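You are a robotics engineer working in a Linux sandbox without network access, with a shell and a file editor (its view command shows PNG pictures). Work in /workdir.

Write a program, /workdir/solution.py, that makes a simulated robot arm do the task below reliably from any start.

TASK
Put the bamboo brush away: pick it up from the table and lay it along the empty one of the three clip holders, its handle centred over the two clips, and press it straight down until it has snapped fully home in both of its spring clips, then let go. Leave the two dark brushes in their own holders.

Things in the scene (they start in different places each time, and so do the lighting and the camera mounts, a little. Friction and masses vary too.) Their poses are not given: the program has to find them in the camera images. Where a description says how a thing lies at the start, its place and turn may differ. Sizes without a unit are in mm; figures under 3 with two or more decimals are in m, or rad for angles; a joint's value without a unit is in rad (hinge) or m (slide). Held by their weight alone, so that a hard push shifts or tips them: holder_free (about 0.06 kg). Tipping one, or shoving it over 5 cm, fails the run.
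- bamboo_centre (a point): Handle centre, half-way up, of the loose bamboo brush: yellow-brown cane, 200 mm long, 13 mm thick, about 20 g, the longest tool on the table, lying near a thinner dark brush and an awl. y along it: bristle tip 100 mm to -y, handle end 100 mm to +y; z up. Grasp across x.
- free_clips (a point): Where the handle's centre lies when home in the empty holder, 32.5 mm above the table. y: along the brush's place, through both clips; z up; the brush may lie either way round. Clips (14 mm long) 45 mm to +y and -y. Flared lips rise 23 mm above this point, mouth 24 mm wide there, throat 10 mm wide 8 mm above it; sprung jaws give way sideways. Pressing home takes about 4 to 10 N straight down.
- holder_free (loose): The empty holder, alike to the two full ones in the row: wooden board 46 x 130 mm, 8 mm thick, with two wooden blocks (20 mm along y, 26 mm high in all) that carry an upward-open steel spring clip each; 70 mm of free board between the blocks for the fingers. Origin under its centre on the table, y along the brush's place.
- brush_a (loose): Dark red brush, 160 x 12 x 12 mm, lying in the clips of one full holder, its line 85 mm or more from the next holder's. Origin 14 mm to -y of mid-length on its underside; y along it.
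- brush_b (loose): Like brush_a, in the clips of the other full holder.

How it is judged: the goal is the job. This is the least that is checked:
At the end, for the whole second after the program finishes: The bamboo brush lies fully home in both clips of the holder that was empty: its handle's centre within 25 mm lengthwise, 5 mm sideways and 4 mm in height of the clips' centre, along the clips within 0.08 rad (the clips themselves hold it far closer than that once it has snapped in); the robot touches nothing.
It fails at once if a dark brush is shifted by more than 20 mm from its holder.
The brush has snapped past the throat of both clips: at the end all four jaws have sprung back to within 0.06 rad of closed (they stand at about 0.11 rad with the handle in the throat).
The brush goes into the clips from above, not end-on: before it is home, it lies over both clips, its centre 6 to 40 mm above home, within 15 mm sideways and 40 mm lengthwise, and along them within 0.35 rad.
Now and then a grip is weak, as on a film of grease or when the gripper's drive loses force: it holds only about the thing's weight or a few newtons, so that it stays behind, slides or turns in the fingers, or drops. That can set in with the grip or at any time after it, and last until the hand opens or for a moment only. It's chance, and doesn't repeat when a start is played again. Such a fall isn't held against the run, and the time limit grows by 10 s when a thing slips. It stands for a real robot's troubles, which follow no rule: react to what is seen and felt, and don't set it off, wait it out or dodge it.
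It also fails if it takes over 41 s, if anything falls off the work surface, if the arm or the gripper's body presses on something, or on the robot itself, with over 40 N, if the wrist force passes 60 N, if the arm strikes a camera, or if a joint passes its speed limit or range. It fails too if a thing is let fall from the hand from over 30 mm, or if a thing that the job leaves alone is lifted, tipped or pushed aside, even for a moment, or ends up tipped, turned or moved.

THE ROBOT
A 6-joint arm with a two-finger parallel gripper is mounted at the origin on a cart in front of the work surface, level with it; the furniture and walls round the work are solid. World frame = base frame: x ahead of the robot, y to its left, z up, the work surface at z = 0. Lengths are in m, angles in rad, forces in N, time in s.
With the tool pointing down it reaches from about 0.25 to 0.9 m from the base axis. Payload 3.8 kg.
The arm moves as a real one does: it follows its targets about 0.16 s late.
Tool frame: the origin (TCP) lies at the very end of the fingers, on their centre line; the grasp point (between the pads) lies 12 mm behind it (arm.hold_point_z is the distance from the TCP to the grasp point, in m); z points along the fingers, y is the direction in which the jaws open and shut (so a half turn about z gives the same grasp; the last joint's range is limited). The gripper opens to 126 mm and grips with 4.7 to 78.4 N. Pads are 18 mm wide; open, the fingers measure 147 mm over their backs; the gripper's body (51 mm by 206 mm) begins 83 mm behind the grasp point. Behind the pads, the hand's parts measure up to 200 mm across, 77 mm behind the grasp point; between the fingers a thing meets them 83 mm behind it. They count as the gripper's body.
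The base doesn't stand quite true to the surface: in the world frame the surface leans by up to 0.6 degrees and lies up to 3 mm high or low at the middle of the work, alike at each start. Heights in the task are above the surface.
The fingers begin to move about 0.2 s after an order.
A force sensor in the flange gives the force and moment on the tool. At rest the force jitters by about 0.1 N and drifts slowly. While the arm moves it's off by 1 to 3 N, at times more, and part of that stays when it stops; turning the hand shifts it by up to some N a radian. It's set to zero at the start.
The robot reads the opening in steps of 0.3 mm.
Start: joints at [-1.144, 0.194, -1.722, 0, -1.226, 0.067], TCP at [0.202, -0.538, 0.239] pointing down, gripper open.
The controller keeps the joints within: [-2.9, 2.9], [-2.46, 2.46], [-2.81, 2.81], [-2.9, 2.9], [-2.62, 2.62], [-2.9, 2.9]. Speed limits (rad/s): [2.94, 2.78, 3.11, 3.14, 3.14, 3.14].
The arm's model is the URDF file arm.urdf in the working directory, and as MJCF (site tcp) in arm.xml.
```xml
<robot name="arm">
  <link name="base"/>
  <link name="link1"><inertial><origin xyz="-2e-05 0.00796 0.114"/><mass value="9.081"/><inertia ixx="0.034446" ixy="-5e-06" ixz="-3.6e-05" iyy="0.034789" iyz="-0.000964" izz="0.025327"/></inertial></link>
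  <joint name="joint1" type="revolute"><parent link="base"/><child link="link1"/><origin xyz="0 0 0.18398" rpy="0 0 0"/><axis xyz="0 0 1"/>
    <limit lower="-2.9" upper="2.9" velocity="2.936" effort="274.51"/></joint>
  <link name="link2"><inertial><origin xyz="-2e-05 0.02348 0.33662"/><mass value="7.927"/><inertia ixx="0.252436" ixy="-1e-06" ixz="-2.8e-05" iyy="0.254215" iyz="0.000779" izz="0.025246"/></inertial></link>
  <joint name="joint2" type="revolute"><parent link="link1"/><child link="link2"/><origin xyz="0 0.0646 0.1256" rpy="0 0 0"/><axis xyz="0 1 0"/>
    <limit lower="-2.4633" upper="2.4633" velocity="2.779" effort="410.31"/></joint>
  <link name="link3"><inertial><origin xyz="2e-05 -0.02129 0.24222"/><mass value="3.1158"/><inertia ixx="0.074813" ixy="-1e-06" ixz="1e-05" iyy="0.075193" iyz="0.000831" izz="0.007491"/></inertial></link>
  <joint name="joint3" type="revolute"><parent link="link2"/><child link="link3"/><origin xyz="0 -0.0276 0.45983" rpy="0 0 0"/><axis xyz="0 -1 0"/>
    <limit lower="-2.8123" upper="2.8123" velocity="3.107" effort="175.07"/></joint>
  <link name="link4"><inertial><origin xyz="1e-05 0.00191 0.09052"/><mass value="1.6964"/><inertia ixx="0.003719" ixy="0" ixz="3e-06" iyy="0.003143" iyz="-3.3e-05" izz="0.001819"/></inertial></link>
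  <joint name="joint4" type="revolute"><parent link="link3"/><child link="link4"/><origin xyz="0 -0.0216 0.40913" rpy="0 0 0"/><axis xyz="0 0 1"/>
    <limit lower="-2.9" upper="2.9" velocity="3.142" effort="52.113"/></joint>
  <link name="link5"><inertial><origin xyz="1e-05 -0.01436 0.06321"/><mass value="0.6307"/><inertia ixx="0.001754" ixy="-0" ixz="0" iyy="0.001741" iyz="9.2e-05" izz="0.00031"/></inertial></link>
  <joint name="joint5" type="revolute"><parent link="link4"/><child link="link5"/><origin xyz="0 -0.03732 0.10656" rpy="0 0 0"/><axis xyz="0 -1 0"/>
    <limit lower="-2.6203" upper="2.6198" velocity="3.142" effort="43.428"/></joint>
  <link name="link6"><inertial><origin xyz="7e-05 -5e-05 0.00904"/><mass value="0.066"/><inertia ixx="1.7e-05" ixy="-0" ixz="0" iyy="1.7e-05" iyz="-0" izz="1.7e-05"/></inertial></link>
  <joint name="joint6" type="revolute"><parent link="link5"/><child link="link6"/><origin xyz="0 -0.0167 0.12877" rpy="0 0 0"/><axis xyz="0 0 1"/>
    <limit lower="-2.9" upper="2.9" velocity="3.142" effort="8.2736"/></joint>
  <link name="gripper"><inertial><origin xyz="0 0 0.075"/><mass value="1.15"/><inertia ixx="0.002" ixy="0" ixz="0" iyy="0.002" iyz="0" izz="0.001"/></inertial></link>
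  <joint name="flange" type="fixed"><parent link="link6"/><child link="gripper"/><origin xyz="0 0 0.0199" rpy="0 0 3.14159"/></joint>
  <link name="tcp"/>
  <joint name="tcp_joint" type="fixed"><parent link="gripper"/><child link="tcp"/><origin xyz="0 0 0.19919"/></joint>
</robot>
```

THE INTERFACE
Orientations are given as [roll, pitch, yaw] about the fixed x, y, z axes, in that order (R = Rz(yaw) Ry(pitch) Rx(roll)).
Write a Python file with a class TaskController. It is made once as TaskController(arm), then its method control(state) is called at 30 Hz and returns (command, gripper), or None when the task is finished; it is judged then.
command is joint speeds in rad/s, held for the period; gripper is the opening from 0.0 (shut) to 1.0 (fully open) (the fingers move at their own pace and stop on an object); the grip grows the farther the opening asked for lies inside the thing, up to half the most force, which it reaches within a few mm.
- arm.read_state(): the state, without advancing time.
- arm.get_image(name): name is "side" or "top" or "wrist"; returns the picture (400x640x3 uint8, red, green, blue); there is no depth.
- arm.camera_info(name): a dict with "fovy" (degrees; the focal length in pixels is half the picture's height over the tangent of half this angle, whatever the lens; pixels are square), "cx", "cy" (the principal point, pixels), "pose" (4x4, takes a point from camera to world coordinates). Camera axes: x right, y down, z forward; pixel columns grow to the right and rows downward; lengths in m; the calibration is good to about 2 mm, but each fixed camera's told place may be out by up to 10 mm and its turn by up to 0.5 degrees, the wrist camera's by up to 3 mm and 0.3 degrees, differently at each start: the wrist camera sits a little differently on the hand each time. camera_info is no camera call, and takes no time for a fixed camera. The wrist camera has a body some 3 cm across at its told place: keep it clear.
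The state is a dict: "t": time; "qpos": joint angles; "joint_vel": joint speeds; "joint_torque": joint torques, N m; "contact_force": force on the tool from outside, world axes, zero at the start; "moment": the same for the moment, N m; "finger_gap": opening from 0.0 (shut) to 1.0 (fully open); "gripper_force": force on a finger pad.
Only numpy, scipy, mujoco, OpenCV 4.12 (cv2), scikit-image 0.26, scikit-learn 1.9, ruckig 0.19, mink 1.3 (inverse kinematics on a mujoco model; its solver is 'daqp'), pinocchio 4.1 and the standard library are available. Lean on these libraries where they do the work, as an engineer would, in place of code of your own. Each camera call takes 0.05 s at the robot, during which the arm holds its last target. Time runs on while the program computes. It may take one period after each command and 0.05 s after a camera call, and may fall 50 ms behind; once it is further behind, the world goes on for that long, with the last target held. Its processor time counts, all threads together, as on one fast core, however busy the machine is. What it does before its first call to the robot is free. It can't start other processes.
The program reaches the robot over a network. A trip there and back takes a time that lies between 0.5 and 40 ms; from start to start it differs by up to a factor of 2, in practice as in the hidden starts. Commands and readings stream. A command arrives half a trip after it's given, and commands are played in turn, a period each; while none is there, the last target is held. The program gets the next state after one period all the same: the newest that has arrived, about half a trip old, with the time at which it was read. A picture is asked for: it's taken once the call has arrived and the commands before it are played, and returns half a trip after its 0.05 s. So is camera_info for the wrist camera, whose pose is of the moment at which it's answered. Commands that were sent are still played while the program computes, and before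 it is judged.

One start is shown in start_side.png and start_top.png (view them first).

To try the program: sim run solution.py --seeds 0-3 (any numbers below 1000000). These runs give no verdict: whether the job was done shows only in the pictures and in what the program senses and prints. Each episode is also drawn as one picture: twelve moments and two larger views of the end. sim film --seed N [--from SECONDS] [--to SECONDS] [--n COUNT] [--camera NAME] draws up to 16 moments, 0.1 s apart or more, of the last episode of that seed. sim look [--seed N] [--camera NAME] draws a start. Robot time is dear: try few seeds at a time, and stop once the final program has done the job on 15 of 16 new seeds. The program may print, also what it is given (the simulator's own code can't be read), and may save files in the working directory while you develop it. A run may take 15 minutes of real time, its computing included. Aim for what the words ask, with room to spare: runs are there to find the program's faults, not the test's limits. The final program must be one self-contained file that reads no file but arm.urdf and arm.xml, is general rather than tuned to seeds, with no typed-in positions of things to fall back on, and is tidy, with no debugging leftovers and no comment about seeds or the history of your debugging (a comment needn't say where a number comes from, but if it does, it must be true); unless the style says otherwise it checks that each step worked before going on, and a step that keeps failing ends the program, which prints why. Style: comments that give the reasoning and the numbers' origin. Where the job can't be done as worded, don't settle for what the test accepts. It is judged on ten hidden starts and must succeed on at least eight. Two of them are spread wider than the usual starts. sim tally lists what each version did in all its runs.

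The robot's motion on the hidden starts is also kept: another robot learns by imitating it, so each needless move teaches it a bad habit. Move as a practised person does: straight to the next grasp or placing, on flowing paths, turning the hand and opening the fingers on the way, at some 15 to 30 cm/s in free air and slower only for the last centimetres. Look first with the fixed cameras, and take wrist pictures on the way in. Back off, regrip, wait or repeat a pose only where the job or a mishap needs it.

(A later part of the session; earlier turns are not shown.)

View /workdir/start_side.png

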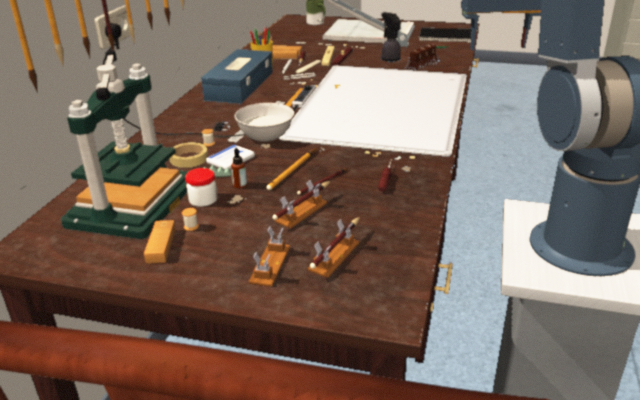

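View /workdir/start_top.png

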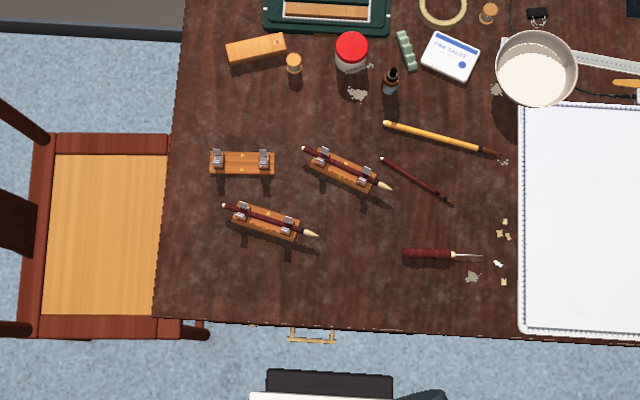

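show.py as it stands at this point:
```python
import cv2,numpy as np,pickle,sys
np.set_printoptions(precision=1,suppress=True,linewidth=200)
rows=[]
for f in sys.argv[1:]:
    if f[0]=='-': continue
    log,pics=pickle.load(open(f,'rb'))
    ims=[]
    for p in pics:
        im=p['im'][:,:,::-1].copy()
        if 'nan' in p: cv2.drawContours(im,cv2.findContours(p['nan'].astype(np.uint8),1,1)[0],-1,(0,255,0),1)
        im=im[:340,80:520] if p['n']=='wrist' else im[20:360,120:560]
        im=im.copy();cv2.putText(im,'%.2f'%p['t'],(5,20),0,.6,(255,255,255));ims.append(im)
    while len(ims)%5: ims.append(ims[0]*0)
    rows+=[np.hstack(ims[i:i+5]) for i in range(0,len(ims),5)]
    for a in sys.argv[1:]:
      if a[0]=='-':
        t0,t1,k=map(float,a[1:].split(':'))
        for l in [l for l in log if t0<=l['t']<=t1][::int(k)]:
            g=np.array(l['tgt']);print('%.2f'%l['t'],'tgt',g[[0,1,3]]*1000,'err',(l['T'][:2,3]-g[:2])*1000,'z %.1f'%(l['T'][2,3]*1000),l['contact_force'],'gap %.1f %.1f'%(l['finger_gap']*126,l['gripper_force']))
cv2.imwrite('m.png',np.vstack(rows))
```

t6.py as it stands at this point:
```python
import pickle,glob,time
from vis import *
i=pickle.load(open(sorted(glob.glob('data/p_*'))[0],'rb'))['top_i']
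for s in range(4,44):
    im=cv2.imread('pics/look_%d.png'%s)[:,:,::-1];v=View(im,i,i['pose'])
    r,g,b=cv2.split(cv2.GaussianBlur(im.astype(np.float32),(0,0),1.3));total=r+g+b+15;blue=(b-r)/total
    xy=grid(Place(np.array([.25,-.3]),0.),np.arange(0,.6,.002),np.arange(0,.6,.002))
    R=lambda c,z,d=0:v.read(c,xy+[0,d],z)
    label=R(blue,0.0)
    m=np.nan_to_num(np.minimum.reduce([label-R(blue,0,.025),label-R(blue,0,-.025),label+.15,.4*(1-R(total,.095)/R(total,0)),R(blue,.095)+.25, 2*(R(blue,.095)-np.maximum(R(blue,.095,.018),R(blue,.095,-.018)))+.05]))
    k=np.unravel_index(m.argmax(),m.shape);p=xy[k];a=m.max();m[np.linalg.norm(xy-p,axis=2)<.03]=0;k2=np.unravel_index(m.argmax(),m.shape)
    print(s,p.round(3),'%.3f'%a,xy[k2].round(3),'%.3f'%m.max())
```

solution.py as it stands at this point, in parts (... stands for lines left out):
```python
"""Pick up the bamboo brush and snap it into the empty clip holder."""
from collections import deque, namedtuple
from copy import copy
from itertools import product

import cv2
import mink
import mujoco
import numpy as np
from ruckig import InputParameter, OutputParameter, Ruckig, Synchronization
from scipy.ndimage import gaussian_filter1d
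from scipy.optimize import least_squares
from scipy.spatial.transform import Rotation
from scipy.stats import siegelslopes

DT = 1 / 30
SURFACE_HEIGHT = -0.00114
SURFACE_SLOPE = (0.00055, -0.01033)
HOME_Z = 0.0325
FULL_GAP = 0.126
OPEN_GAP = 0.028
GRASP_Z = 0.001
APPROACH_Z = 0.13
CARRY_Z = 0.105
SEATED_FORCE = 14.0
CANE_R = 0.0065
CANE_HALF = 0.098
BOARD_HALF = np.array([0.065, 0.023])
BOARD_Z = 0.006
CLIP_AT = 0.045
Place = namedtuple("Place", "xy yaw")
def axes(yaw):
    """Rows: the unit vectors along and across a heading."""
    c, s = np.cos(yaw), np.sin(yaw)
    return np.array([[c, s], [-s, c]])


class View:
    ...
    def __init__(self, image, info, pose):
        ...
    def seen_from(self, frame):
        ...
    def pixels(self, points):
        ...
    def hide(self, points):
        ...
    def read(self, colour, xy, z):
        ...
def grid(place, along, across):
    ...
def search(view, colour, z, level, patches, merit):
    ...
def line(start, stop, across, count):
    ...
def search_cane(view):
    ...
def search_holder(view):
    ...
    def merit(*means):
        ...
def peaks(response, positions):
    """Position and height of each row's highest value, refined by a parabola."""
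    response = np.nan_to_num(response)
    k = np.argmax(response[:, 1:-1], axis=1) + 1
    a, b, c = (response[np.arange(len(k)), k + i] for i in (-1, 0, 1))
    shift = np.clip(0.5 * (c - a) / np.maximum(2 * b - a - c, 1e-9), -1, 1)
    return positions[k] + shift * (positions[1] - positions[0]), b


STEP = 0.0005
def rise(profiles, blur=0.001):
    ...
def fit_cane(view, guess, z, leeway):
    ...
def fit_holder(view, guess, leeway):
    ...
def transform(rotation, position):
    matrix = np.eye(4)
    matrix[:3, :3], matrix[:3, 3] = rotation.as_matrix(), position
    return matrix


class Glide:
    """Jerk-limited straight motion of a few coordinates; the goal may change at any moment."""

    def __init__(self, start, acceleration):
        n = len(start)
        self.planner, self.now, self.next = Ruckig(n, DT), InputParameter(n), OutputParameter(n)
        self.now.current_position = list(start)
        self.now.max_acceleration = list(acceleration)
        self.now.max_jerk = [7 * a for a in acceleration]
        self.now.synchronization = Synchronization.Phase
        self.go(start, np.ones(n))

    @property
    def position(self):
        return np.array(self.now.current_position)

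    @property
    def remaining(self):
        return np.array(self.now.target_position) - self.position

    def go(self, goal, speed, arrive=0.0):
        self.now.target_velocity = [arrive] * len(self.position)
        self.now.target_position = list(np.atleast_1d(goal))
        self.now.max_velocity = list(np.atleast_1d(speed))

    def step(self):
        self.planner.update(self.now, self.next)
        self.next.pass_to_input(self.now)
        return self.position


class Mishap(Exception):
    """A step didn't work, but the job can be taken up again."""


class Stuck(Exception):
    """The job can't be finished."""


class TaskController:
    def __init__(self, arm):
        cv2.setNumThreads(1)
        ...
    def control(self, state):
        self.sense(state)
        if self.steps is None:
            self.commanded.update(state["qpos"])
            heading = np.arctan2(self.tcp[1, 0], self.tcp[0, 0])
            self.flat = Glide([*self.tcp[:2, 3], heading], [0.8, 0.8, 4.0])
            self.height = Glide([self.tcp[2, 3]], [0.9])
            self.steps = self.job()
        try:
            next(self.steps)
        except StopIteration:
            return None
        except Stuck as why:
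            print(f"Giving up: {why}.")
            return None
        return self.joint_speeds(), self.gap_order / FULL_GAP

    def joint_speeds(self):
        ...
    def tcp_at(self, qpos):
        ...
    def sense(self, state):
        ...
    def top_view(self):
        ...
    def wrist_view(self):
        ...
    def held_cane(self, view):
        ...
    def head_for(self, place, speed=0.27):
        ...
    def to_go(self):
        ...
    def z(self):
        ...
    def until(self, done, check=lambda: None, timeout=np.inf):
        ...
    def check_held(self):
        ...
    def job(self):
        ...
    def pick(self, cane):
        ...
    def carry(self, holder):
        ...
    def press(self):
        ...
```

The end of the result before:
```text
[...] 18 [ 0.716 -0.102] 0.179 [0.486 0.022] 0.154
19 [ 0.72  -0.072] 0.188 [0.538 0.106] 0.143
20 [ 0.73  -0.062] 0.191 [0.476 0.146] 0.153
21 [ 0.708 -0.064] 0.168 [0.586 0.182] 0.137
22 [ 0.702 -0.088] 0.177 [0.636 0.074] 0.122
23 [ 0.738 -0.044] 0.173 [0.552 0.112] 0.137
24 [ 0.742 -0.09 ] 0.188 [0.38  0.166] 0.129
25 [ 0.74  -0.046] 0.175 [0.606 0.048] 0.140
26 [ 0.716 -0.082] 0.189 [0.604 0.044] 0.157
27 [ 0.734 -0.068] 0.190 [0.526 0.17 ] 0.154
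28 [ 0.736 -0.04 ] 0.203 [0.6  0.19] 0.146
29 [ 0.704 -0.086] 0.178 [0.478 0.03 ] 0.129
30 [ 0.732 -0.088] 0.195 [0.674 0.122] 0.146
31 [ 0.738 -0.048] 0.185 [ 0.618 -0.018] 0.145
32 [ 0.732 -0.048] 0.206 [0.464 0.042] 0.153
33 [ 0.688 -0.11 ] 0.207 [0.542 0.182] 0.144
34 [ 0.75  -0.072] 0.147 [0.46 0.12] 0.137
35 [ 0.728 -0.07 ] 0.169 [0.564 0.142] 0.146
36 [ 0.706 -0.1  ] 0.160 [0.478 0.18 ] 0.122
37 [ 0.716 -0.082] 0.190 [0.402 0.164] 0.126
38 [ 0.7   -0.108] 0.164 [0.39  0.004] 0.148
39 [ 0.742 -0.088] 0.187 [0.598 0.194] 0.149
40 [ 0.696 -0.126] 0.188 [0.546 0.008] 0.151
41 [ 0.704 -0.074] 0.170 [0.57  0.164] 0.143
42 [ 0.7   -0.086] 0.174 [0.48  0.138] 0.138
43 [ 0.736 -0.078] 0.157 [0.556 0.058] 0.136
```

```bash
cd /workdir; cat > solution.py <<'E'
"""Pick up the bamboo brush and snap it into the empty clip holder.

The top camera finds the brush and the holder to within some 2 cm. One wrist picture on the
way down to each brings that to about a millimetre. The press ends by force, and the height
at which that force comes says whether the brush is home.

Everything is worked out in the surface frame: the world frame, tilted and shifted so that
the table top is z = 0. Lengths are in m, angles in rad, forces in N.
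"""
from collections import deque, namedtuple
from copy import copy
from itertools import product

import cv2
import mink
import mujoco
import numpy as np
from ruckig import InputParameter, OutputParameter, Ruckig, Synchronization
from scipy.ndimage import gaussian_filter1d
from scipy.optimize import least_squares
from scipy.spatial.transform import Rotation
from scipy.stats import siegelslopes

DT = 1 / 30

# The table top in the world frame, which the task says is alike at each start: a plane fitted
# to six fingertip touches (residuals under 0.05 mm). Touching down in every run would be slow,
# as the arm is so stiff that contact at only 10 mm/s gave 43 N.
SURFACE_HEIGHT = -0.00114
SURFACE_SLOPE = (0.00055, -0.01033)

# From the task's description.
CANE_R = 0.0065
BOARD_HALF = (0.065, 0.023)
CLIP_AT = 0.045
HOME_Z = 0.0325
LIPS_Z = HOME_Z + 0.023
FULL_GAP = 0.126

# Measured in wrist pictures.
CANE_HALF = 0.098    # the 200 mm handle is yellow but for a white cap; the bristles are extra
BOTTLE_Z = 0.10      # centre of the tip of the ink bottle's dropper
PICTURE_AGE = 0.053  # s from a picture's exposure to the state that is read right after it

BOARD_Z = 0.006      # a board's outline is mostly its top edge (8 mm), partly its bottom edge
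PROFILE_STEP = 0.0005

OPEN_GAP = 0.028     # 7.5 mm to spare beside the cane, yet narrow enough for the tools next to it
GRASP_Z = 0.001      # joint friction stops the fingertips about 1 mm higher than this
CARRY_Z = 0.105      # well over the clips, and high enough to see the holder past the fingers
APPROACH_Z = 0.13
LOOKOUT_Z = 0.17
TRAVEL_SPEED = 0.27
CREEP_SPEED = 0.006  # the arm lags by 0.2 s in all, so it goes only 1.2 mm on after a contact
FINGER_ROOM = 0.02   # how far off centre the 18 mm pads fit in the 70 mm between the blocks
WEAK_GRIP = 10.0     # a sound grip reads 39 N
SEATED_FORCE = 14.0  # more than the 10 N that the clips resist with at most
JAM_FORCE = 22.0
ATTEMPTS = 6

# A line in space: its centre (xy, z), its heading, and its rise per unit of length.
Place = namedtuple("Place", "xy yaw z slope", defaults=(0.0,))


# ---------------------------------------------------------------------------- geometry

def axes(yaw):
    """Rows: the unit vectors along and across a heading."""
    c, s = np.cos(yaw), np.sin(yaw)
    return np.array([[c, s], [-s, c]])


def moved(place, along=0.0, across=0.0):
    return place._replace(xy=place.xy + np.array([along, across]) @ axes(place.yaw),
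                          z=place.z + along * place.slope)


def points(place, along, across):
    """Points in space at (broadcast) distances along and across a place's line."""
    along, across = np.broadcast_arrays(along, across)
    xy = place.xy + np.stack([along, across], axis=-1) @ axes(place.yaw)
    return np.concatenate([xy, (place.z + along * place.slope)[..., None]], axis=-1)


def transform(rotation, position):
    matrix = np.eye(4)
    matrix[:3, :3], matrix[:3, 3] = rotation.as_matrix(), position
    return matrix


def onto_plane(eye, place, origin, normal):
    """The line in the given plane that looks the same from the eye as the given line."""
    rays = points(place, np.array([-0.05, 0.0, 0.05]), 0.0) - eye
    back, centre, front = eye + rays * ((origin - eye) @ normal / (rays @ normal))[:, None]
    dx, dy, dz = front - back
    return Place(centre[:2], np.arctan2(dy, dx), centre[2], dz / np.hypot(dx, dy))


# ---------------------------------------------------------------------------- vision

class View:
    """A picture and its camera, as colour maps that are read at points in space.

    The maps are ratios to brightness, in which shadows hardly show. As seen in the pictures:
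    wood is about 0.04 on the table, 0.14 on a board, 0.17 on the cane, 0 on steel and dark red;
    cane is about 0.1 on the cane, and about 0 or less on the table and the more orange boards.
    """

    def __init__(self, image, info, pose):
        r, g, b = cv2.split(image.astype(np.float32))
        self.brightness = r + g + b + 15.0  # the offset keeps the noise of black pixels down
        self.wood = (g - b) / self.brightness
        self.cane = np.minimum((2 * g - r - b) / self.brightness, self.wood)
        self.blue = (b - r) / self.brightness
        f = image.shape[0] / 2 / np.tan(np.radians(info["fovy"]) / 2)
        lens = np.array([[f, 0, info["cx"]], [0, f, info["cy"]], [0, 0, 1]])
        self.projection = lens @ np.linalg.inv(pose)[:3]
        self.eye = pose[:3, 3]

    def in_frame(self, frame):
        """The same picture, read at points that are given in another frame."""
        other = copy(self)
        other.projection = self.projection @ frame
        other.eye = (self.eye - frame[:3, 3]) @ frame[:3, :3]
        return other

    def pixels(self, where):
        p = where @ self.projection[:, :3].T + self.projection[:, 3]
        return (p[..., :2] / p[..., 2:]).astype(np.float32)

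    def hide(self, corners):
        """Mark all that lies within the outline of these points as not seen."""
        outline = cv2.convexHull(np.round(self.pixels(np.array(corners))).astype(np.int32))
        for colour in (self.wood, self.cane):
            cv2.fillConvexPoly(colour, outline, float("nan"))

    def read(self, colour, where):
        """A map's values at a 2-D array of points; NaN where they aren't seen."""
        return cv2.remap(colour, self.pixels(where), None, cv2.INTER_LINEAR, borderValue=float("nan"))


def search(view, colour, z, level, patches, merit):
    """The place within the arm's reach where a pattern fits best, and its merit there.

    patches are lists of (along, across) points, and merit rates their mean colours.
    Only centres whose own colour is over level are tried.
    """
    cell = 0.003
    where = points(Place(np.zeros(2), 0.0, z), np.arange(0, 1.05, cell)[:, None], np.arange(-0.75, 0.75, cell))
    plan = cv2.GaussianBlur(np.nan_to_num(view.read(colour, where)), (3, 3), 0.6)
    # Nothing that is looked for is 75 mm wide: leaving such areas out saves time.
    wide = cv2.morphologyEx(plan, cv2.MORPH_OPEN, np.ones((25, 25)))
    radius = np.hypot(where[..., 0], where[..., 1])
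    cells = np.flatnonzero((plan > level) & (wide < level) & (radius > 0.25) & (radius < 0.9))
    best, best_merit = None, -np.inf
    for yaw in np.radians(np.arange(0, 180, 3)) if cells.size else ():
        means = []
        for patch in patches:
            offsets = np.round(np.array(patch) @ axes(yaw) / cell).astype(int) @ [plan.shape[1], 1]
            means.append(plan.take(offsets[:, None] + cells, mode="clip").mean(axis=0))
        merits = merit(np.array(means))
        k = np.argmax(merits)
        if merits[k] > best_merit:
            best, best_merit = Place(where.reshape(-1, 3)[cells[k], :2], yaw, z), merits[k]
    return best, best_merit


def stripe(start, stop, across, count):
    return [(along, across) for along in np.linspace(start, stop, count)]


def search_cane(view):
    """A line of the cane's length that is yellow in each third and not beside it, or None."""
    thirds = [stripe(start, start + 0.055, 0, 5) for start in (-0.09, -0.0275, 0.035)]
    flanks = [stripe(-0.09, 0.09, across, 8) for across in (-0.014, 0.014)]
    place, merit = search(view, view.cane, CANE_R, 0.02, thirds + flanks,
                          lambda m: m[:3].min(axis=0) + m[:3].mean(axis=0) - 2 * m[3:].max(axis=0))
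    # The cane rated 0.19 or more in each of 40 top pictures.
    return fit_cane(view, place, 0.01) if merit > 0.1 else None


def search_holder(view):
    """A board that is bare in the middle (so not full) and has clips (so no plain block), or None."""
    middle = [stripe(-0.022, 0.022, across, 4) for across in (-0.014, 0, 0.014)]
    outside = [stripe(-0.055, 0.055, across, 6) for across in (-0.031, 0.031)]
    clips = [list(product((end - 0.005, end, end + 0.005), (-0.009, 0, 0.009))) for end in (-CLIP_AT, CLIP_AT)]
    place, merit = search(view, view.wood, BOARD_Z, 0.08, middle + outside + clips,
                          lambda m: m[:3].min(axis=0) - m[3:].max(axis=0))
    # The empty holder rated 0.064 or more in each of 40 top pictures.
    return (fit_holder(view, place, 0.012) or place) if merit > 0.03 else None


def search_bottle(view, near):
    """Where the ink bottle's tip is, if it stands near this point; else None.

    It is the one thing among the tools that reaches up to the gripper's body in a grasp.
    It shows as a bluish label with bare table to both sides and a dark tip straight above.
    """
    span = np.arange(-0.16, 0.16, 0.002)

    def at(colour, z, aside=0.0):
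        where = points(Place(near, 0.0, z), span[:, None], span + aside)
        return cv2.GaussianBlur(view.read(colour, where), (0, 0), 1.3)

    label, tip = at(view.blue, 0.005), at(view.brightness, BOTTLE_Z)
    signs = [label + 0.15, 0.4 * (1 - tip / at(view.brightness, 0.005))]
    for aside in (-0.025, 0.025):
        signs += [label - at(view.blue, 0.005, aside), 4 * (0.1 - at(view.wood, 0.005, aside))]
    merit = np.nan_to_num(np.min(signs, axis=0))
    i, j = np.unravel_index(np.argmax(merit), merit.shape)
    if merit[i, j] < 0.12:
        return None
    # The label is wide, so the darkest spot close by tells better where the tip is.
    close = np.hypot(span[:, None] - span[i], span - span[j]) < 0.014
    i, j = np.unravel_index(np.nanargmin(np.where(close, tip, np.inf)), tip.shape)
    return near + [span[i], span[j]]


def rise(profiles, blur=0.001):
    """Edge filter along rows of samples, scaled so that a sharp step gives its own height."""
    sigma = blur / PROFILE_STEP
    return gaussian_filter1d(profiles, sigma, order=1, truncate=2.5) * sigma * np.sqrt(2 * np.pi)


def peaks(response, positions):
    """Position and height of each row's highest value, refined by a parabola."""
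    response = np.nan_to_num(response)
    k = np.argmax(response[:, 1:-1], axis=1) + 1
    a, b, c = (response[np.arange(len(k)), k + i] for i in (-1, 0, 1))
    shift = np.clip(0.5 * (c - a) / np.maximum(2 * b - a - c, 1e-9), -1, 1)
    return positions[k] + shift * PROFILE_STEP, b


def fit_cane(view, guess, leeway):
    """The cane's centre and heading, at the guess's height and within leeway of it, or None."""
    along = np.arange(-0.09, 0.091, 0.004)
    across = np.arange(-leeway - 0.01, leeway + 0.01, PROFILE_STEP)
    edges = rise(view.read(view.cane, points(guess, along[:, None], across)))
    width = round(2 * CANE_R / PROFILE_STEP)
    offset, strength = peaks(edges[:, :-width] - edges[:, width:], across[:-width] + CANE_R)
    good = strength > 0.08
    if good.sum() < 10:
        return None
    turn, shift = siegelslopes(offset[good], along[good])
    good &= np.abs(offset - shift - turn * along) < 0.001
    if good.sum() < 10:
        return None
    turn, shift = np.polyfit(along[good], offset[good], 1)
    axis = moved(guess, across=shift)._replace(yaw=guess.yaw + np.arctan(turn))

    # Lengthwise, one end is enough: the hand often hides the other.
    along = np.arange(-CANE_HALF - 0.06, CANE_HALF + 0.06, PROFILE_STEP)
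    profile = view.read(view.cane, points(axis, along, np.array([[-0.002], [0.0], [0.002]]))).mean(axis=0)
    is_cane = np.clip(profile / max(np.nanpercentile(profile, 80), 0.03), 0, 1)
    ends = np.nan_to_num(rise(is_cane[None], 0.003))
    length = round(2 * CANE_HALF / PROFILE_STEP)
    (slide,), (strength,) = peaks(ends[:, :-length] - ends[:, length:], along[:-length] + CANE_HALF)
    return moved(axis, along=slide) if strength > 0.4 else None


def fit_holder(view, guess, leeway):
    """The holder's centre and heading from what is seen of its board's outline, or None."""
    a, b = BOARD_HALF
    sides = [(u, s * b, 0, s) for s in (-1, 1) for u in np.arange(-a + 0.005, a - 0.004, 0.003)]
    ends = [(s * a, v, s, 0) for s in (-1, 1) for v in np.arange(-b + 0.003, b - 0.002, 0.002)]
    spots, normals = np.hsplit(np.array(sides + ends), 2)
    # How far each spot moves outward per shift along, shift across, and turn times a.
    effects = np.c_[normals, (spots[:, 0] * normals[:, 1] - spots[:, 1] * normals[:, 0]) / a]
    place = guess
    for window in (leeway, 0.004):
        outward = np.arange(-window - 0.003, window + 0.003, PROFILE_STEP)
        local = spots[:, None] + outward[:, None] * normals[:, None]
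        wood = view.read(view.wood, points(place, local[..., 0], local[..., 1]))
        # With the table's colour as the floor, a clip's edge is no stronger than the outline;
        # it is then told apart by the steel that lies beyond it.
        offset, strength = peaks(-rise(np.maximum(wood, 0.04)), outward)
        beyond = wood[np.arange(len(wood)), np.minimum(np.searchsorted(outward, offset + 0.003), len(outward) - 1)]
        good = (strength > 0.03) & (beyond > 0.015)
        if good.sum() < 15:
            return None
        effect, offset, move = effects[good], offset[good], np.zeros(3)
        for scale in (window / 3, 0.0005):
            move = least_squares(lambda m: effect @ m - offset, move, lambda m: effect,
                                 loss="cauchy", f_scale=scale, x_scale=0.001, max_nfev=12).x
        place = moved(place, *move[:2])._replace(yaw=place.yaw + move[2] / a)
    on_ends, on_sides = np.abs(effect[np.abs(effect @ move - offset) < 0.0015, :2]).sum(axis=0)
    return place if on_sides >= 12 and on_ends >= 4 else None


def clutter(view, spot):
    """The share of the open fingers' footprint at a spot on the cane that holds something else."""
    across = np.linspace(0.011, OPEN_GAP / 2 + 0.012, 8)
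    wood = view.read(view.wood, points(spot, np.linspace(-0.013, 0.013, 9)[:, None], np.r_[-across, across]))
    in_the_way = wood < 0.015  # steel and dark red
    if spot.z < HOME_Z:
        in_the_way |= wood > 0.095  # boards and their blocks
    return in_the_way.mean()


# ---------------------------------------------------------------------------- motion

class Glide:
    """Jerk-limited motion of a few coordinates to a goal that may change at any moment."""

    def __init__(self, start, acceleration):
        n = len(start)
        self.planner, self.now, self.next = Ruckig(n, DT), InputParameter(n), OutputParameter(n)
        self.now.current_position = list(start)
        self.now.max_acceleration = list(acceleration)
        self.now.max_jerk = [7 * a for a in acceleration]
        self.now.synchronization = Synchronization.Phase  # a straight line
        self.go(start, np.ones(n))

    @property
    def position(self):
        return np.array(self.now.current_position)

    @property
    def remaining(self):
        return np.array(self.now.target_position) - self.position

    def go(self, goal, speed=None, arrive=0.0):
        """Head for a goal; with arrive, pass through it at that velocity."""
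        self.now.target_position = list(np.atleast_1d(goal))
        self.now.target_velocity = [arrive] * len(self.position)
        if speed is not None:
            self.now.max_velocity = list(np.atleast_1d(speed))

    def step(self):
        self.planner.update(self.now, self.next)
        self.next.pass_to_input(self.now)
        return self.position


class Mishap(Exception):
    """A step didn't work; the brush has to be looked for, and the job taken up from there."""


class LeftBehind(Mishap):
    """The grip failed before the brush had really left its place."""


class Stuck(Exception):
    """The job can't be finished."""


class TaskController:
    """The job is a generator that yields once per period; it steers by setting the glides' goals."""

    def __init__(self, arm):
        cv2.setNumThreads(1)  # all threads' time counts
        self.arm = arm
        model = mujoco.MjModel.from_xml_path("arm.xml")
        self.measured, self.commanded = mink.Configuration(model), mink.Configuration(model)
        self.reach = mink.FrameTask("tcp", "site", position_cost=1.0, orientation_cost=1.0)
        self.limits = [mink.ConfigurationLimit(model),
                       mink.VelocityLimit(model, {f"joint{i}": 2.0 for i in range(1, 7)})]
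        self.surface = transform(Rotation.from_rotvec([SURFACE_SLOPE[1], -SURFACE_SLOPE[0], 0]),
                                 [0, 0, SURFACE_HEIGHT])
        self.from_world = np.linalg.inv(self.surface)
        self.history = deque(maxlen=12)
        self.gap_order = FULL_GAP
        self.steps = None
        self.holder = self.bottle = None
        self.free_place = None  # where the brush lay at the start: room to lay it down again
        self.held = None        # the cane in the hand frame
        self.calibrated = False

    def control(self, state):
        self.sense(state)
        if self.steps is None:
            self.commanded.update(state["qpos"])
            self.start = [*self.tcp[:2, 3], np.arctan2(self.tcp[1, 0], self.tcp[0, 0])]
            self.flat = Glide(self.start, [0.8, 0.8, 4.0])  # x, y, yaw
            self.height = Glide([self.tcp[2, 3]], [0.9])
            self.steps = self.job()
        try:
            next(self.steps)
        except StopIteration:
            return None
        except Stuck as why:
            print(f"Giving up: {why}.")
            return None
        return self.joint_speeds(), self.gap_order / FULL_GAP

    def joint_speeds(self):
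        """Advance the glides by a period and follow them with the hand square to the table."""
        (x, y, yaw), (z,) = self.flat.step(), self.height.step()
        pose = self.surface @ transform(Rotation.from_euler("xyz", [np.pi, 0, yaw]), [x, y, z])
        self.reach.set_target(mink.SE3.from_matrix(pose))
        speeds = mink.solve_ik(self.commanded, [self.reach], DT, "daqp", damping=1e-8, limits=self.limits)
        self.commanded.integrate_inplace(speeds, DT)
        return speeds

    # ------------------------------------------------------------------------ sensing

    def hand_at(self, qpos):
        """The hand frame: at the TCP, x toward the wrist camera's side, y across the jaws, z up."""
        self.measured.update(qpos)
        tool = self.measured.get_transform_frame_to_world("tcp", "site").as_matrix()
        return self.from_world @ tool @ np.diag([1.0, -1.0, -1.0, 1.0])

    def sense(self, state):
        self.state = state
        if not self.history or state["t"] > self.history[-1]["t"]:
            self.history.append(state)
        self.tcp = self.hand_at(state["qpos"])
        self.gap = state["finger_gap"] * FULL_GAP

    def force_gauge(self):
        """Returns a reader of the upward force since now; the sensor's zero shifts in every move."""
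        zero = np.median([s["contact_force"][2] for s in self.history])
        return lambda: self.state["contact_force"][2] - zero

    def top_view(self):
        info = self.arm.camera_info("top")
        return View(self.arm.get_image("top"), info, self.from_world @ info["pose"])

    def wrist_view(self):
        """A wrist picture with the gripper blanked out, and the same in the hand frame."""
        image = self.arm.get_image("wrist")
        self.sense(self.arm.read_state())
        # The arm may be moving, so its pose at the exposure is interpolated.
        times = [s["t"] for s in self.history]
        joints = np.array([s["qpos"] for s in self.history]).T
        hand = self.hand_at(np.array([np.interp(times[-1] - PICTURE_AGE, times, q) for q in joints]))
        view = View(image, self.wrist_info, hand @ self.mount)
        local = view.in_frame(hand)
        # Outlines a little larger than the fingers and the body are in the pictures.
        inner = self.gap / 2 - 0.002
        for side in (-1, 1):
            local.hide([*product((-0.012, 0.012), (side * inner, side * (inner + 0.012)), (-0.002,)),
                        *product((-0.014, 0.014), (side * inner, side * (inner + 0.022)), (0.09,))])
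        local.hide(list(product((-0.025, 0.025), (-0.15, 0.15), (0.088, 0.12))))
        return view, local

    def calibrate(self, seen):
        """Take the wrist camera's sideways error out: a gripped cane lies on the hand's x axis."""
        self.mount = (transform(Rotation.from_rotvec([0, 0, -seen.yaw]), [seen.xy[0], 0, 0])
                      @ transform(Rotation.identity(), [*-seen.xy, 0]) @ self.mount)
        self.calibrated = True

    def check_held(self):
        if self.gap < CANE_R:
            raise Mishap("the brush fell out of the fingers")

    def lies_in_clips(self, cane):
        """Whether the cane lies along the holder, in both clips or in their mouths."""
        along, across = np.abs(axes(self.holder.yaw) @ (cane.xy - self.holder.xy))
        return (along < 0.022 and across < 0.006 and abs(np.sin(cane.yaw - self.holder.yaw)) < 0.08
                and HOME_Z - 0.008 < cane.z < LIPS_Z + 0.005)

    # ------------------------------------------------------------------------ moving

    def facing(self, place):
        """The same line, headed the way round that takes the hand the least turn."""
        # Joint 6 stands at about the bearing minus the yaw, and its range ends at 2.9.
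        yaws = place.yaw + np.pi * np.arange(-3, 4)
        yaws = yaws[np.abs(yaws - np.arctan2(place.xy[1], place.xy[0])) < 2.65]
        yaw = yaws[np.argmin(np.abs(yaws - self.flat.position[2]))]
        return place._replace(yaw=yaw, slope=place.slope * np.cos(yaw - place.yaw))

    def head_for(self, place):
        way = np.abs(place.xy - self.flat.position[:2]) + 0.01
        self.flat.go([*place.xy, place.yaw], [*(TRAVEL_SPEED * way / np.linalg.norm(way)), 1.2])

    def to_go(self):
        """How far the ends of a held brush have yet to be sent sideways."""
        x, y, yaw = self.flat.remaining
        return np.hypot(x, y) + CANE_HALF * abs(yaw)

    def z(self):
        """The height that the fingertips are being sent to; they get there 0.2 s later."""
        return self.height.position[0]

    def until(self, done, check=None, timeout=np.inf):
        end = self.state["t"] + timeout
        while not done() and self.state["t"] < end:
            yield
            if check:
                check()

    def come_to_rest(self, check=None):
        yield from self.until(lambda: self.to_go() + abs(self.height.remaining[0]) < 1e-4, check)
        yield from self.until(lambda: np.abs(self.state["joint_vel"]).max() < 0.03, check, timeout=0.4)

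    def stand_beside(self, place, z, check=None):
        """Stop where the fingers don't hide a place: 7 cm aside, toward the middle of the reach."""
        spots = [moved(place, across=across) for across in (-0.07, 0.07)]
        self.head_for(min(spots, key=lambda spot: abs(np.linalg.norm(spot.xy) - 0.5)))
        self.height.go(z, 0.2)
        yield from self.come_to_rest(check)

    def open_fingers(self):
        self.gap_order = OPEN_GAP
        yield from self.until(lambda: self.gap > 0.019, timeout=1.0)
        if self.gap <= 0.019:
            raise Stuck("the fingers don't open")

    # ------------------------------------------------------------------------ the job

    def job(self):
        cane, last_view = self.survey(), None
        for _ in range(ATTEMPTS):
            try:
                if self.lies_in_clips(cane):
                    seated = yield from self.push_home(cane)
                else:
                    cane, offset = yield from self.reach_for(cane, last_view)
                    yield from self.grip(cane, offset)
                    yield from self.carry()
                    seated = yield from self.press(HOME_Z - self.held.z, self.check_held)
                cane = yield from self.let_go()
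                if seated:
                    print("The brush is home.")
                    return
                print("The brush lies in the clips, but wasn't felt to go home.")
            except LeftBehind as why:
                print(f"Gripping again: {why}.")
            except Mishap as why:
                print(f"Looking for the brush: {why}.")
                cane, last_view = yield from self.find_again()
        raise Stuck(f"the brush isn't home after {ATTEMPTS} attempts")

    def survey(self):
        """Find everything with the top camera before moving; returns the cane."""
        self.wrist_info = self.arm.camera_info("wrist")
        self.mount = np.linalg.inv(self.tcp) @ self.from_world @ self.wrist_info["pose"]
        for _ in range(3):
            view = self.top_view()
            cane, self.holder = search_cane(view), search_holder(view)
            if cane and self.holder:
                self.bottle = search_bottle(view, cane.xy)
                return cane
        raise Stuck(f"the top camera doesn't show the {'empty holder' if cane else 'bamboo brush'}")

    def grasp_offset(self, cane, view):
        """How far from its centre to grip the cane: as little as keeps the hand clear of things."""
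        def cost(offset):
            spot, total = moved(cane, offset), abs(offset)
            if self.bottle is not None:
                along, across = np.abs(axes(spot.yaw) @ (self.bottle - spot.xy))
                # Half the body (25.5 by 103 mm), the tip's radius, and a margin.
                total += 5 * max(0.037 - along, 0) * (across < 0.12)
            if view is not None:
                total += 0.5 * max(clutter(view, spot) - 0.03, 0)
            return total

        return min(np.linspace(-0.038, 0.038, 39), key=cost)

    def reach_for(self, cane, last_view):
        """Bring the open fingers down round the cane; returns it and the grasp's offset along it.

        last_view shows the surroundings of a brush that has fallen; it is None before that.
        """
        cane = self.facing(cane)
        self.gap_order = OPEN_GAP
        self.head_for(moved(cane, self.grasp_offset(cane, last_view)))
        if self.to_go() > 0.06:
            sink = TRAVEL_SPEED * abs(self.z() - APPROACH_Z) / self.to_go()
            self.height.go(APPROACH_Z, np.clip(sink, 0.05, 0.15))
            yield from self.until(lambda: self.to_go() < 0.06)
        # Round the corner into the descent, but stay over the other tools until the aim is good.
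        self.height.go(cane.z + 0.028, 0.15 if self.calibrated else 0.12)
        yield from self.until(lambda: self.to_go() < 0.004)
        yield from self.open_fingers()
        view, _ = self.wrist_view()
        seen = fit_cane(view, cane, 0.03)
        if seen is None:
            raise Mishap("it isn't where it was expected")
        if self.free_place is None:
            # The top camera's error is much the same for everything that it saw.
            self.holder = self.holder._replace(xy=self.holder.xy + seen.xy - cane.xy)
            if self.bottle is not None:
                self.bottle = self.bottle + seen.xy - cane.xy
            self.free_place = seen

        offset = self.grasp_offset(seen, last_view)
        spot = moved(seen, offset)
        self.head_for(spot)
        yield from self.until(lambda: self.to_go() < 0.006)
        force = self.force_gauge()
        depth = max(GRASP_Z, spot.z - CANE_R)
        if last_view is not None and clutter(last_view, spot) > 0.1:
            # The fingers may land on something, so they feel their way.
            self.height.go(depth + 0.012, 0.1, -0.01)
            yield from self.until(lambda: self.z() < depth + 0.0125 or force() > 5)
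            self.height.go(depth, 0.011)
        else:
            self.height.go(depth, 0.15)
        yield from self.until(lambda: self.z() < depth + 1e-4 or force() > 5)
        if force() > 5:
            if self.tcp[2, 3] > spot.z - 0.002:
                raise Mishap("the fingers landed on something")
            self.height.go(self.tcp[2, 3] + 0.002, 0.05)  # deep enough to grip
        return seen, offset

    def grip(self, cane, offset):
        """Close on the cane, see how it sits in the fingers, and lift it clear of the clips."""
        self.gap_order = 0.0
        yield from self.until(lambda: self.state["gripper_force"] > 2 * WEAK_GRIP and self.gap < 0.016
                              or max(s["finger_gap"] for s in list(self.history)[-3:]) * FULL_GAP < 0.016,
                              timeout=1.0)
        if not 0.011 < self.gap < 0.016:
            self.gap_order = OPEN_GAP
            raise Mishap(f"the fingers closed to {1000 * self.gap:.1f} mm, not on the cane")
        _, local = self.wrist_view()
        seen = fit_cane(local, Place(np.array([-offset, 0.0]), 0.0, cane.z - self.tcp[2, 3], cane.slope), 0.01)
        if seen is None:
            self.gap_order = OPEN_GAP
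            raise Mishap("it isn't seen between the fingers")
        if not self.calibrated and cane.z == CANE_R:
            self.calibrate(seen)
        self.held = seen._replace(xy=seen.xy * [1, 0], yaw=0.0)

        low = self.tcp[2, 3] + 0.02

        def check():
            # A grip that is felt to fade this low is given up at once, while no fall can follow.
            if self.z() < low and self.state["gripper_force"] < WEAK_GRIP:
                raise LeftBehind("the grip lost its force")
            if self.gap < CANE_R and self.tcp[2, 3] < low + 0.005:
                raise LeftBehind("the brush stayed behind")
            self.check_held()

        check()
        self.height.go(CARRY_Z, 0.25)
        # By the time the sideways move has got going, the brush is over the lips.
        yield from self.until(lambda: self.z() > 0.05, check)
        self.lift_check = check

    def over_holder(self):
        """Where the hand goes for the handle to be centred, as far as the fingers have room."""
        return moved(self.facing(self.holder), -np.clip(self.held.xy[0], -FINGER_ROOM, FINGER_ROOM))

    def carry(self):
        """Take the brush over the empty holder, with one look at both on the way down."""
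        self.head_for(self.over_holder())
        yield from self.until(lambda: self.to_go() < 0.03 and self.z() > CARRY_Z - 0.015, self.lift_check)
        self.height.go(LIPS_Z + 0.015, 0.08)
        yield from self.until(lambda: self.to_go() < 0.004, self.check_held)
        view, local = self.wrist_view()

        # The camera looks at the plane between the jaws from 22 mm aside, so one picture shows
        # whether the cane has slid or turned in it. The clips themselves level a slope of 0.2.
        seen = fit_cane(local, self.held, 0.01)
        now = seen and onto_plane(local.eye, seen, np.zeros(3), np.array([0.0, 1.0, 0.0]))
        if now is None or abs(now.slope) > 0.2 or abs(now.xy[0]) > 2 * FINGER_ROOM:
            yield from self.lay_down(now or self.held)
            raise Mishap("it sat askew in the fingers and was laid down")
        self.held = self.held._replace(xy=now.xy)

        outline = list(product((-0.15, 0.15), (-0.009, 0.009), (self.held.z,)))
        local.hide(outline)
        holder = fit_holder(view, self.holder, 0.012)
        if holder is None:
            yield from self.stand_beside(self.facing(self.holder), APPROACH_Z, self.check_held)
            view, local = self.wrist_view()
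            local.hide(outline)
            holder = fit_holder(view, self.holder, 0.02) or search_holder(view)
            if holder is None:
                yield from self.lay_down(self.held)
                raise Stuck("the wrist camera doesn't show the empty holder")
        self.holder = holder
        self.head_for(self.over_holder())
        yield from self.until(lambda: self.to_go() < 0.003, self.check_held)

    def press(self, home, check=None):
        """Go straight down through the clips; returns whether the brush was felt to seat.

        home is the fingertips' height with the brush home. Only the bottom of the clips
        resists with SEATED_FORCE there: a brush that slides in the fingers doesn't, and one
        that jams does so higher up.
        """
        force = self.force_gauge()

        def at_home():
            return abs(self.tcp[2, 3] - home) < 0.003

        def stopped():
            return force() > (SEATED_FORCE if at_home() else JAM_FORCE)

        # Briskly down to the lips, steadily through the throat, and creeping onto the seat.
        for level, speed, arrive in ((0.022, 0.1, 0.035), (0.002, 0.04, 0.9 * CREEP_SPEED), (-0.0045, CREEP_SPEED, 0)):
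            self.height.go(home + level, speed, -arrive)
            yield from self.until(lambda: stopped() or self.z() < home + level + 1e-4, check)
        yield from self.until(stopped, check, timeout=0.2)
        seated = stopped() and at_home()
        self.height.go(self.tcp[2, 3] + 0.001, 0.05)
        return seated

    def let_go(self):
        """Open, rise clear of the clips, and see that the brush has stayed in them; returns it."""
        if self.gap > CANE_R:
            yield from self.open_fingers()
        self.height.go(LIPS_Z + 0.02, 0.2)
        yield from self.until(lambda: abs(self.height.remaining[0]) < 1e-4)
        view, _ = self.wrist_view()
        cane = fit_cane(view, self.facing(self.holder)._replace(z=HOME_Z), 0.01)
        if cane is None or not self.lies_in_clips(cane):
            raise Mishap("it doesn't lie in the clips")
        return cane

    # ------------------------------------------------------------------------ after a mishap

    def push_home(self, cane):
        """Press a brush that lies in the clips' mouths with shut fingertips, which levels it too."""
        self.gap_order = 0.0
        self.head_for(self.facing(self.holder._replace(xy=cane.xy)))
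        self.height.go(LIPS_Z + 0.02, 0.15)
        yield from self.until(lambda: self.to_go() < 0.002 and self.gap < CANE_R, timeout=2.0)
        return (yield from self.press(HOME_Z + CANE_R))

    def lay_down(self, held):
        """Lay the held brush back where it came from; the table levels it."""
        self.height.go(CARRY_Z, 0.2)
        yield from self.until(lambda: self.z() > CARRY_Z - 0.02, self.check_held)
        self.head_for(moved(self.facing(self.free_place), -held.xy[0]))
        yield from self.until(lambda: self.to_go() < 0.003, self.check_held)
        force = self.force_gauge()
        depth = max(CANE_R - held.z, GRASP_Z) + 0.004  # a margin, as held.z is uncertain now
        self.height.go(depth, 0.06)
        yield from self.until(lambda: self.z() < depth + 1e-4 or force() > SEATED_FORCE, self.check_held)
        if force() > SEATED_FORCE:
            self.height.go(self.tcp[2, 3], 0.06)
        yield from self.open_fingers()

    def find_again(self):
        """Find the brush wherever it lies, also propped on something; returns it and a view of it."""
        # A falling brush keeps the hand's speed, so it lies about where the hand can stop.
        self.flat.go(self.flat.position + self.flat.remaining * min(1.0, 0.06 / (self.to_go() + 1e-6)))
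        x, y, yaw = self.flat.position + self.flat.remaining
        self.height.go(LOOKOUT_Z, 0.2)
        yield from self.until(lambda: self.z() > LIPS_Z + 0.02)
        self.gap_order = OPEN_GAP
        yield from self.stand_beside(Place(np.array([x, y]), yaw, CANE_R), LOOKOUT_Z)
        first, _ = self.wrist_view()
        cane = search_cane(first)
        if cane is None:
            self.head_for(Place(np.array(self.start[:2]), self.start[2], 0.0))  # out of the top camera's way
            yield from self.come_to_rest()
            guess = search_cane(self.top_view())
            if guess is None:
                raise Stuck("neither the wrist camera nor the top camera shows the brush")
            yield from self.stand_beside(self.facing(guess), LOOKOUT_Z)
            first, _ = self.wrist_view()
            cane = fit_cane(first, guess, 0.03)
            if cane is None:
                raise Stuck("the wrist camera doesn't show the brush where the top camera does")
        self.holder = fit_holder(first, self.holder, 0.012) or self.holder

        # A second picture gives the height. It is taken from over the brush, on the way to it,
        # unless that is too near the first one's line of sight.
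        cane = self.facing(cane)
        sideways = axes(cane.yaw)[1] @ (first.eye[:2] - cane.xy)
        baseline = self.mount[1, 3] - sideways
        self.head_for(cane if abs(baseline) > 0.04 else moved(cane, across=np.copysign(0.05, baseline)))
        self.height.go(APPROACH_Z, 0.1)
        yield from self.come_to_rest()
        second, _ = self.wrist_view()
        seen = fit_cane(second, cane, 0.025)
        if seen is None:  # it is still rolling
            return search_cane(second) or cane, second
        back, front = points(cane, np.array([-0.05, 0.05]), 0.0) - first.eye
        solid = onto_plane(second.eye, seen, first.eye, np.cross(back, front))
        propped = CANE_R + 0.003 < solid.z < LIPS_Z + 0.015 and abs(solid.slope) < 0.6
        return (fit_cane(second, solid, 0.005) or solid) if propped else seen, second
E
cat > wrap.txt <<'E'

# ---- development logging
import pickle, time
_Base=TaskController
class _Arm:
    def __init__(s,a,c): s.a=a;s.c=c
    def __getattr__(s,k): return getattr(s.a,k)
    def get_image(s,n):
        im=s.a.get_image(n);s.c.pics.append(dict(n=n,im=im,t=s.c.state['t']));return im
def _f(p): return p and '(%.1f %.1f z%.1f yaw %.3f sl %.3f)'%(*p.xy*1000,p.z*1000,p.yaw,p.slope)
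class TaskController(_Base):
    def __init__(s,arm):
        s.pics=[];s.log=[];super().__init__(_Arm(arm,s));s.phase='';s.count={}
        for n in 'reach_for grip carry press let_go push_home lay_down find_again'.split(): s.trace(n)
    def trace(s,n):
        f=getattr(s,n)
        def g(*a):
            s.phase=n;s.t0=s.state['t'];s.count[n]=s.count.get(n,0)+1;h=s.holder
            r=yield from f(*a);t='%.1f %s'%(s.state['t'],n)
            if n=='reach_for': print(t,_f(r[0]),'off %.3f'%r[1],'bottle',s.bottle if s.bottle is None else s.bottle.round(3))
            if n=='carry': print(t,_f(h),'->',_f(s.holder),'held',_f(s.held))
            if n=='press': print(t,r,'dz %.1f'%(1000*(s.tcp[2,3]-a[0])))
            if n=='let_go': print(t,_f(r),'holder',_f(fit_holder(s.v,s.holder,.008)))
            if n=='find_again': print(t,_f(r[0]))
            return r
        setattr(s,n,g)
    def wrist_view(s):
        v,l=super().wrist_view();s.v=v;s.pics[-1].update(P=v.projection,eye=v.eye,Pl=l.projection,eyel=l.eye,nan=np.isnan(v.wood),holder=s.holder and tuple(s.holder),phase=s.phase);return v,l
    def control(s,st):
        r=super().control(st)
        s.log.append(dict(st,T=s.tcp,tgt=[*s.flat.position,s.z()],order=s.gap_order,phase=s.phase))
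        if r is None or (st['t']>38 and not hasattr(s,'saved')):
            s.saved=1;name='data/r_%d.pkl'%(time.time_ns()//1000000%10**9);print(name);pickle.dump((s.log,s.pics),open(name,'wb'))
        return r and s.inject(r)
    def inject(s,r): return r
E
cat > t6.py <<'E'
import pickle,glob,time
from solution import *
cv2.setNumThreads(1)
i=pickle.load(open(sorted(glob.glob('data/p_*'))[0],'rb'))['top_i']
for s in range(4,44):
    im=cv2.imread('pics/look_%d.png'%s)[:,:,::-1];v=View(im,i,i['pose']);t=time.time()
    c=search_cane(v);h=search_holder(v);b=search_bottle(v,c.xy)
    print(s,c.xy.round(3),h.xy.round(3),b if b is None else b.round(3),search_bottle(v,np.array([.68,-.05])).round(3),'%.2f'%(time.time()-t))
E
python t6.py; cat solution.py wrap.txt > dev.py; sim run dev.py --seeds 23,38,2,3 | tee out.txt; python show.py $(grep -o 'data/r_.*pkl' out.txt)
```

```text
4 [ 0.549 -0.046] [0.299 0.231] [0.661 0.08 ] [ 0.82 -0.2 ] 0.26
5 [ 0.583 -0.123] [0.548 0.116] [ 0.721 -0.063] [ 0.818 -0.198] 0.24
6 [ 0.609 -0.018] [0.532 0.05 ] [ 0.733 -0.072] [ 0.734 -0.072] 0.23
7 [ 0.553 -0.002] [0.697 0.054] None [ 0.824 -0.21 ] 0.21
8 [ 0.548 -0.189] [0.414 0.219] [ 0.418 -0.283] [ 0.834 -0.188] 0.24
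9 [ 0.642 -0.1  ] [0.552 0.166] [ 0.774 -0.25 ] [ 0.822 -0.21 ] 0.26
10 [ 0.581 -0.099] [0.627 0.162] [ 0.735 -0.023] [ 0.83  -0.168] 0.32
11 [ 0.496 -0.182] [0.411 0.226] None [ 0.822 -0.178] 0.34
12 [ 0.569 -0.103] [0.552 0.223] [ 0.719 -0.069] [ 0.834 -0.164] 0.30
13 [ 0.603 -0.153] [0.64  0.063] [ 0.749 -0.079] [ 0.75  -0.078] 0.28
14 [ 0.564 -0.015] [0.464 0.171] [ 0.714 -0.075] [ 0.81 -0.21] 0.29
15 [ 0.518 -0.142] [0.561 0.205] None [ 0.834 -0.196] 0.29
16 [ 0.455 -0.131] [0.673 0.161] None [ 0.726 -0.086] 0.23
17 [ 0.426 -0.068] [0.36  0.206] None [ 0.744 -0.076] 0.22
18 [ 0.551 -0.144] [0.485 0.068] [0.589 0.002] [ 0.826 -0.194] 0.28
19 [ 0.548 -0.039] [0.536 0.15 ] None [ 0.838 -0.158] 0.27
20 [ 0.478 -0.079] [0.467 0.189] [0.572 0.055] [ 0.808 -0.21 ] 0.28
21 [ 0.563 -0.184] [0.589 0.225] [ 0.705 -0.06 ] [ 0.824 -0.156] 0.27
22 [ 0.537 -0.195] [0.63  0.122] None [ 0.818 -0.18 ] 0.29
23 [ 0.642 -0.01 ] [0.549 0.152] [ 0.738 -0.038] [ 0.824 -0.186] 0.30
24 [ 0.585 -0.022] [0.379 0.213] [ 0.739 -0.086] [ 0.738 -0.086] 0.29
25 [0.695 0.002] [0.6   0.092] [ 0.739 -0.04 ] [ 0.828 -0.188] 0.29
26 [ 0.372 -0.156] [0.598 0.086] None [ 0.832 -0.168] 0.35
27 [ 0.518 -0.071] [0.525 0.211] None [ 0.824 -0.2  ] 0.34
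28 [ 0.47  -0.089] [0.597 0.231] None [ 0.838 -0.21 ] 0.28
29 [ 0.46  -0.183] [0.358 0.238] None [ 0.82  -0.176] 0.20
30 [ 0.511 -0.035] [0.671 0.073] [0.615 0.075] [ 0.73  -0.082] 0.17
31 [ 0.465 -0.148] [0.61  0.027] [ 0.421 -0.278] [ 0.838 -0.194] 0.20
32 [0.539 0.018] [0.455 0.084] [0.581 0.162] [ 0.832 -0.196] 0.19
33 [ 0.377 -0.03 ] [0.543 0.227] None [ 0.686 -0.104] 0.21
34 [ 0.544 -0.115] [0.457 0.076] None [ 0.746 -0.066] 0.16
35 [ 0.522 -0.14 ] [0.55  0.183] None [ 0.83  -0.196] 0.21
36 [ 0.479 -0.191] [0.463 0.135] None [ 0.818 -0.194] 0.18
37 [ 0.501 -0.031] [0.395 0.206] [0.653 0.119] [ 0.814 -0.21 ] 0.24
38 [ 0.621 -0.014] [0.391 0.051] [ 0.699 -0.102] [ 0.7   -0.104] 0.17
39 [ 0.466 -0.106] [0.596 0.235] None [ 0.74  -0.082] 0.15
40 [ 0.337 -0.191] [0.552 0.051] None [ 0.7   -0.122] 0.18
41 [ 0.558 -0.138] [0.568 0.118] [ 0.702 -0.072] [ 0.836 -0.166] 0.20
42 [ 0.43  -0.076] [0.473 0.09 ] None [ 0.81  -0.184] 0.20
43 [ 0.427 -0.105] [0.555 0.014] [ 0.577 -0.019] [ 0.734 -0.072] 0.21
seed 23: ran (9.79 s)
  peaks (forces smoothed over 0.04 s; joint_speed as a share of its limit): {'wrist_N': 18.57, 'joint_speed': 0.22}
  printed:
    3.8 reach_for (659.9 -42.1 z6.5 yaw -1.506 sl -0.000) off 0.000 bottle [ 0.756 -0.076]
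    5.8 carry (574.6 133.2 z6.0 yaw 1.445 sl 0.000) -> (574.0 131.7 z6.0 yaw 1.466 sl 0.000) held (1.3 0.0 z4.6 yaw 0.000 sl -0.000)
    7.6 press True dz -0.1
    8.5 let_go (574.0 132.8 z32.5 yaw -1.668 sl -0.000) holder (574.2 132.3 z6.0 yaw 1.463 sl 0.000)
    The brush is home.
    data/r_218849833.pkl
seed 38: ran (10.12 s)
  peaks (forces smoothed over 0.04 s; joint_speed as a share of its limit): {'wrist_N': 30.97, 'joint_speed': 0.24}
  printed:
    4.0 reach_for (667.8 3.4 z6.5 yaw -1.770 sl -0.000) off 0.000 bottle [ 0.756 -0.077]
    6.1 carry (426.6 44.2 z6.0 yaw 1.611 sl 0.000) -> (428.4 44.0 z6.0 yaw 1.620 sl 0.000) held (0.4 0.0 z4.6 yaw 0.000 sl -0.000)
    7.9 press True dz -0.0
    8.8 let_go (429.2 44.9 z32.5 yaw -1.523 sl -0.000) holder (428.9 44.5 z6.0 yaw 1.615 sl 0.000)
    The brush is home.
    data/r_218850401.pkl
seed 2: ran (9.84 s, 0.08 s of it while the program computed)
  peaks (forces smoothed over 0.04 s; joint_speed as a share of its limit): {'wrist_N': 27.17, 'joint_speed': 0.24}
  printed:
    3.9 reach_for (611.9 -15.6 z6.5 yaw -1.730 sl -0.000) off 0.000 bottle [ 0.756 -0.074]
    5.8 carry (438.7 108.2 z6.0 yaw 1.446 sl 0.000) -> (439.8 105.0 z6.0 yaw 1.458 sl 0.000) held (1.4 0.0 z4.7 yaw 0.000 sl -0.000)
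    7.6 press True dz -0.1
    8.5 let_go (440.9 106.2 z32.5 yaw -1.687 sl -0.000) holder (440.5 105.3 z6.0 yaw 1.455 sl 0.000)
    The brush is home.
    data/r_218854413.pkl
seed 3: ran (13.26 s, 0.08 s of it while the program computed)
  peaks (forces smoothed over 0.04 s; joint_speed as a share of its limit): {'wrist_N': 21.6, 'joint_speed': 0.25}
  printed:
    3.8 reach_for (602.3 -36.9 z6.5 yaw -1.160 sl -0.000) off 0.000 bottle [ 0.758 -0.075]
    5.9 carry (592.6 203.2 z6.0 yaw 1.598 sl 0.000) -> (594.2 202.7 z6.0 yaw 1.605 sl 0.000) held (1.4 0.0 z4.7 yaw 0.000 sl -0.000)
    8.3 press False dz -3.6
    9.2 let_go (595.0 204.9 z32.5 yaw -1.541 sl -0.000) holder (594.8 201.9 z6.0 yaw 1.602 sl 0.000)
    The brush lies in the clips, but wasn't felt to go home.
    11.3 press True dz -0.3
    12.0 let_go (594.8 204.8 z32.5 yaw -1.538 sl -0.000) holder (594.6 201.9 z6.0 yaw 1.606 sl 0.000)
    The brush is home.
    data/r_218866423.pkl
seed 2 drawn, picture: /workdir/pics/film_13_2.png
seed 3 drawn, picture: /workdir/pics/film_13_3.png
seed 23 drawn, picture: /workdir/pics/film_13_23.png
seed 38 drawn, picture: /workdir/pics/film_13_38.png
4 run
```

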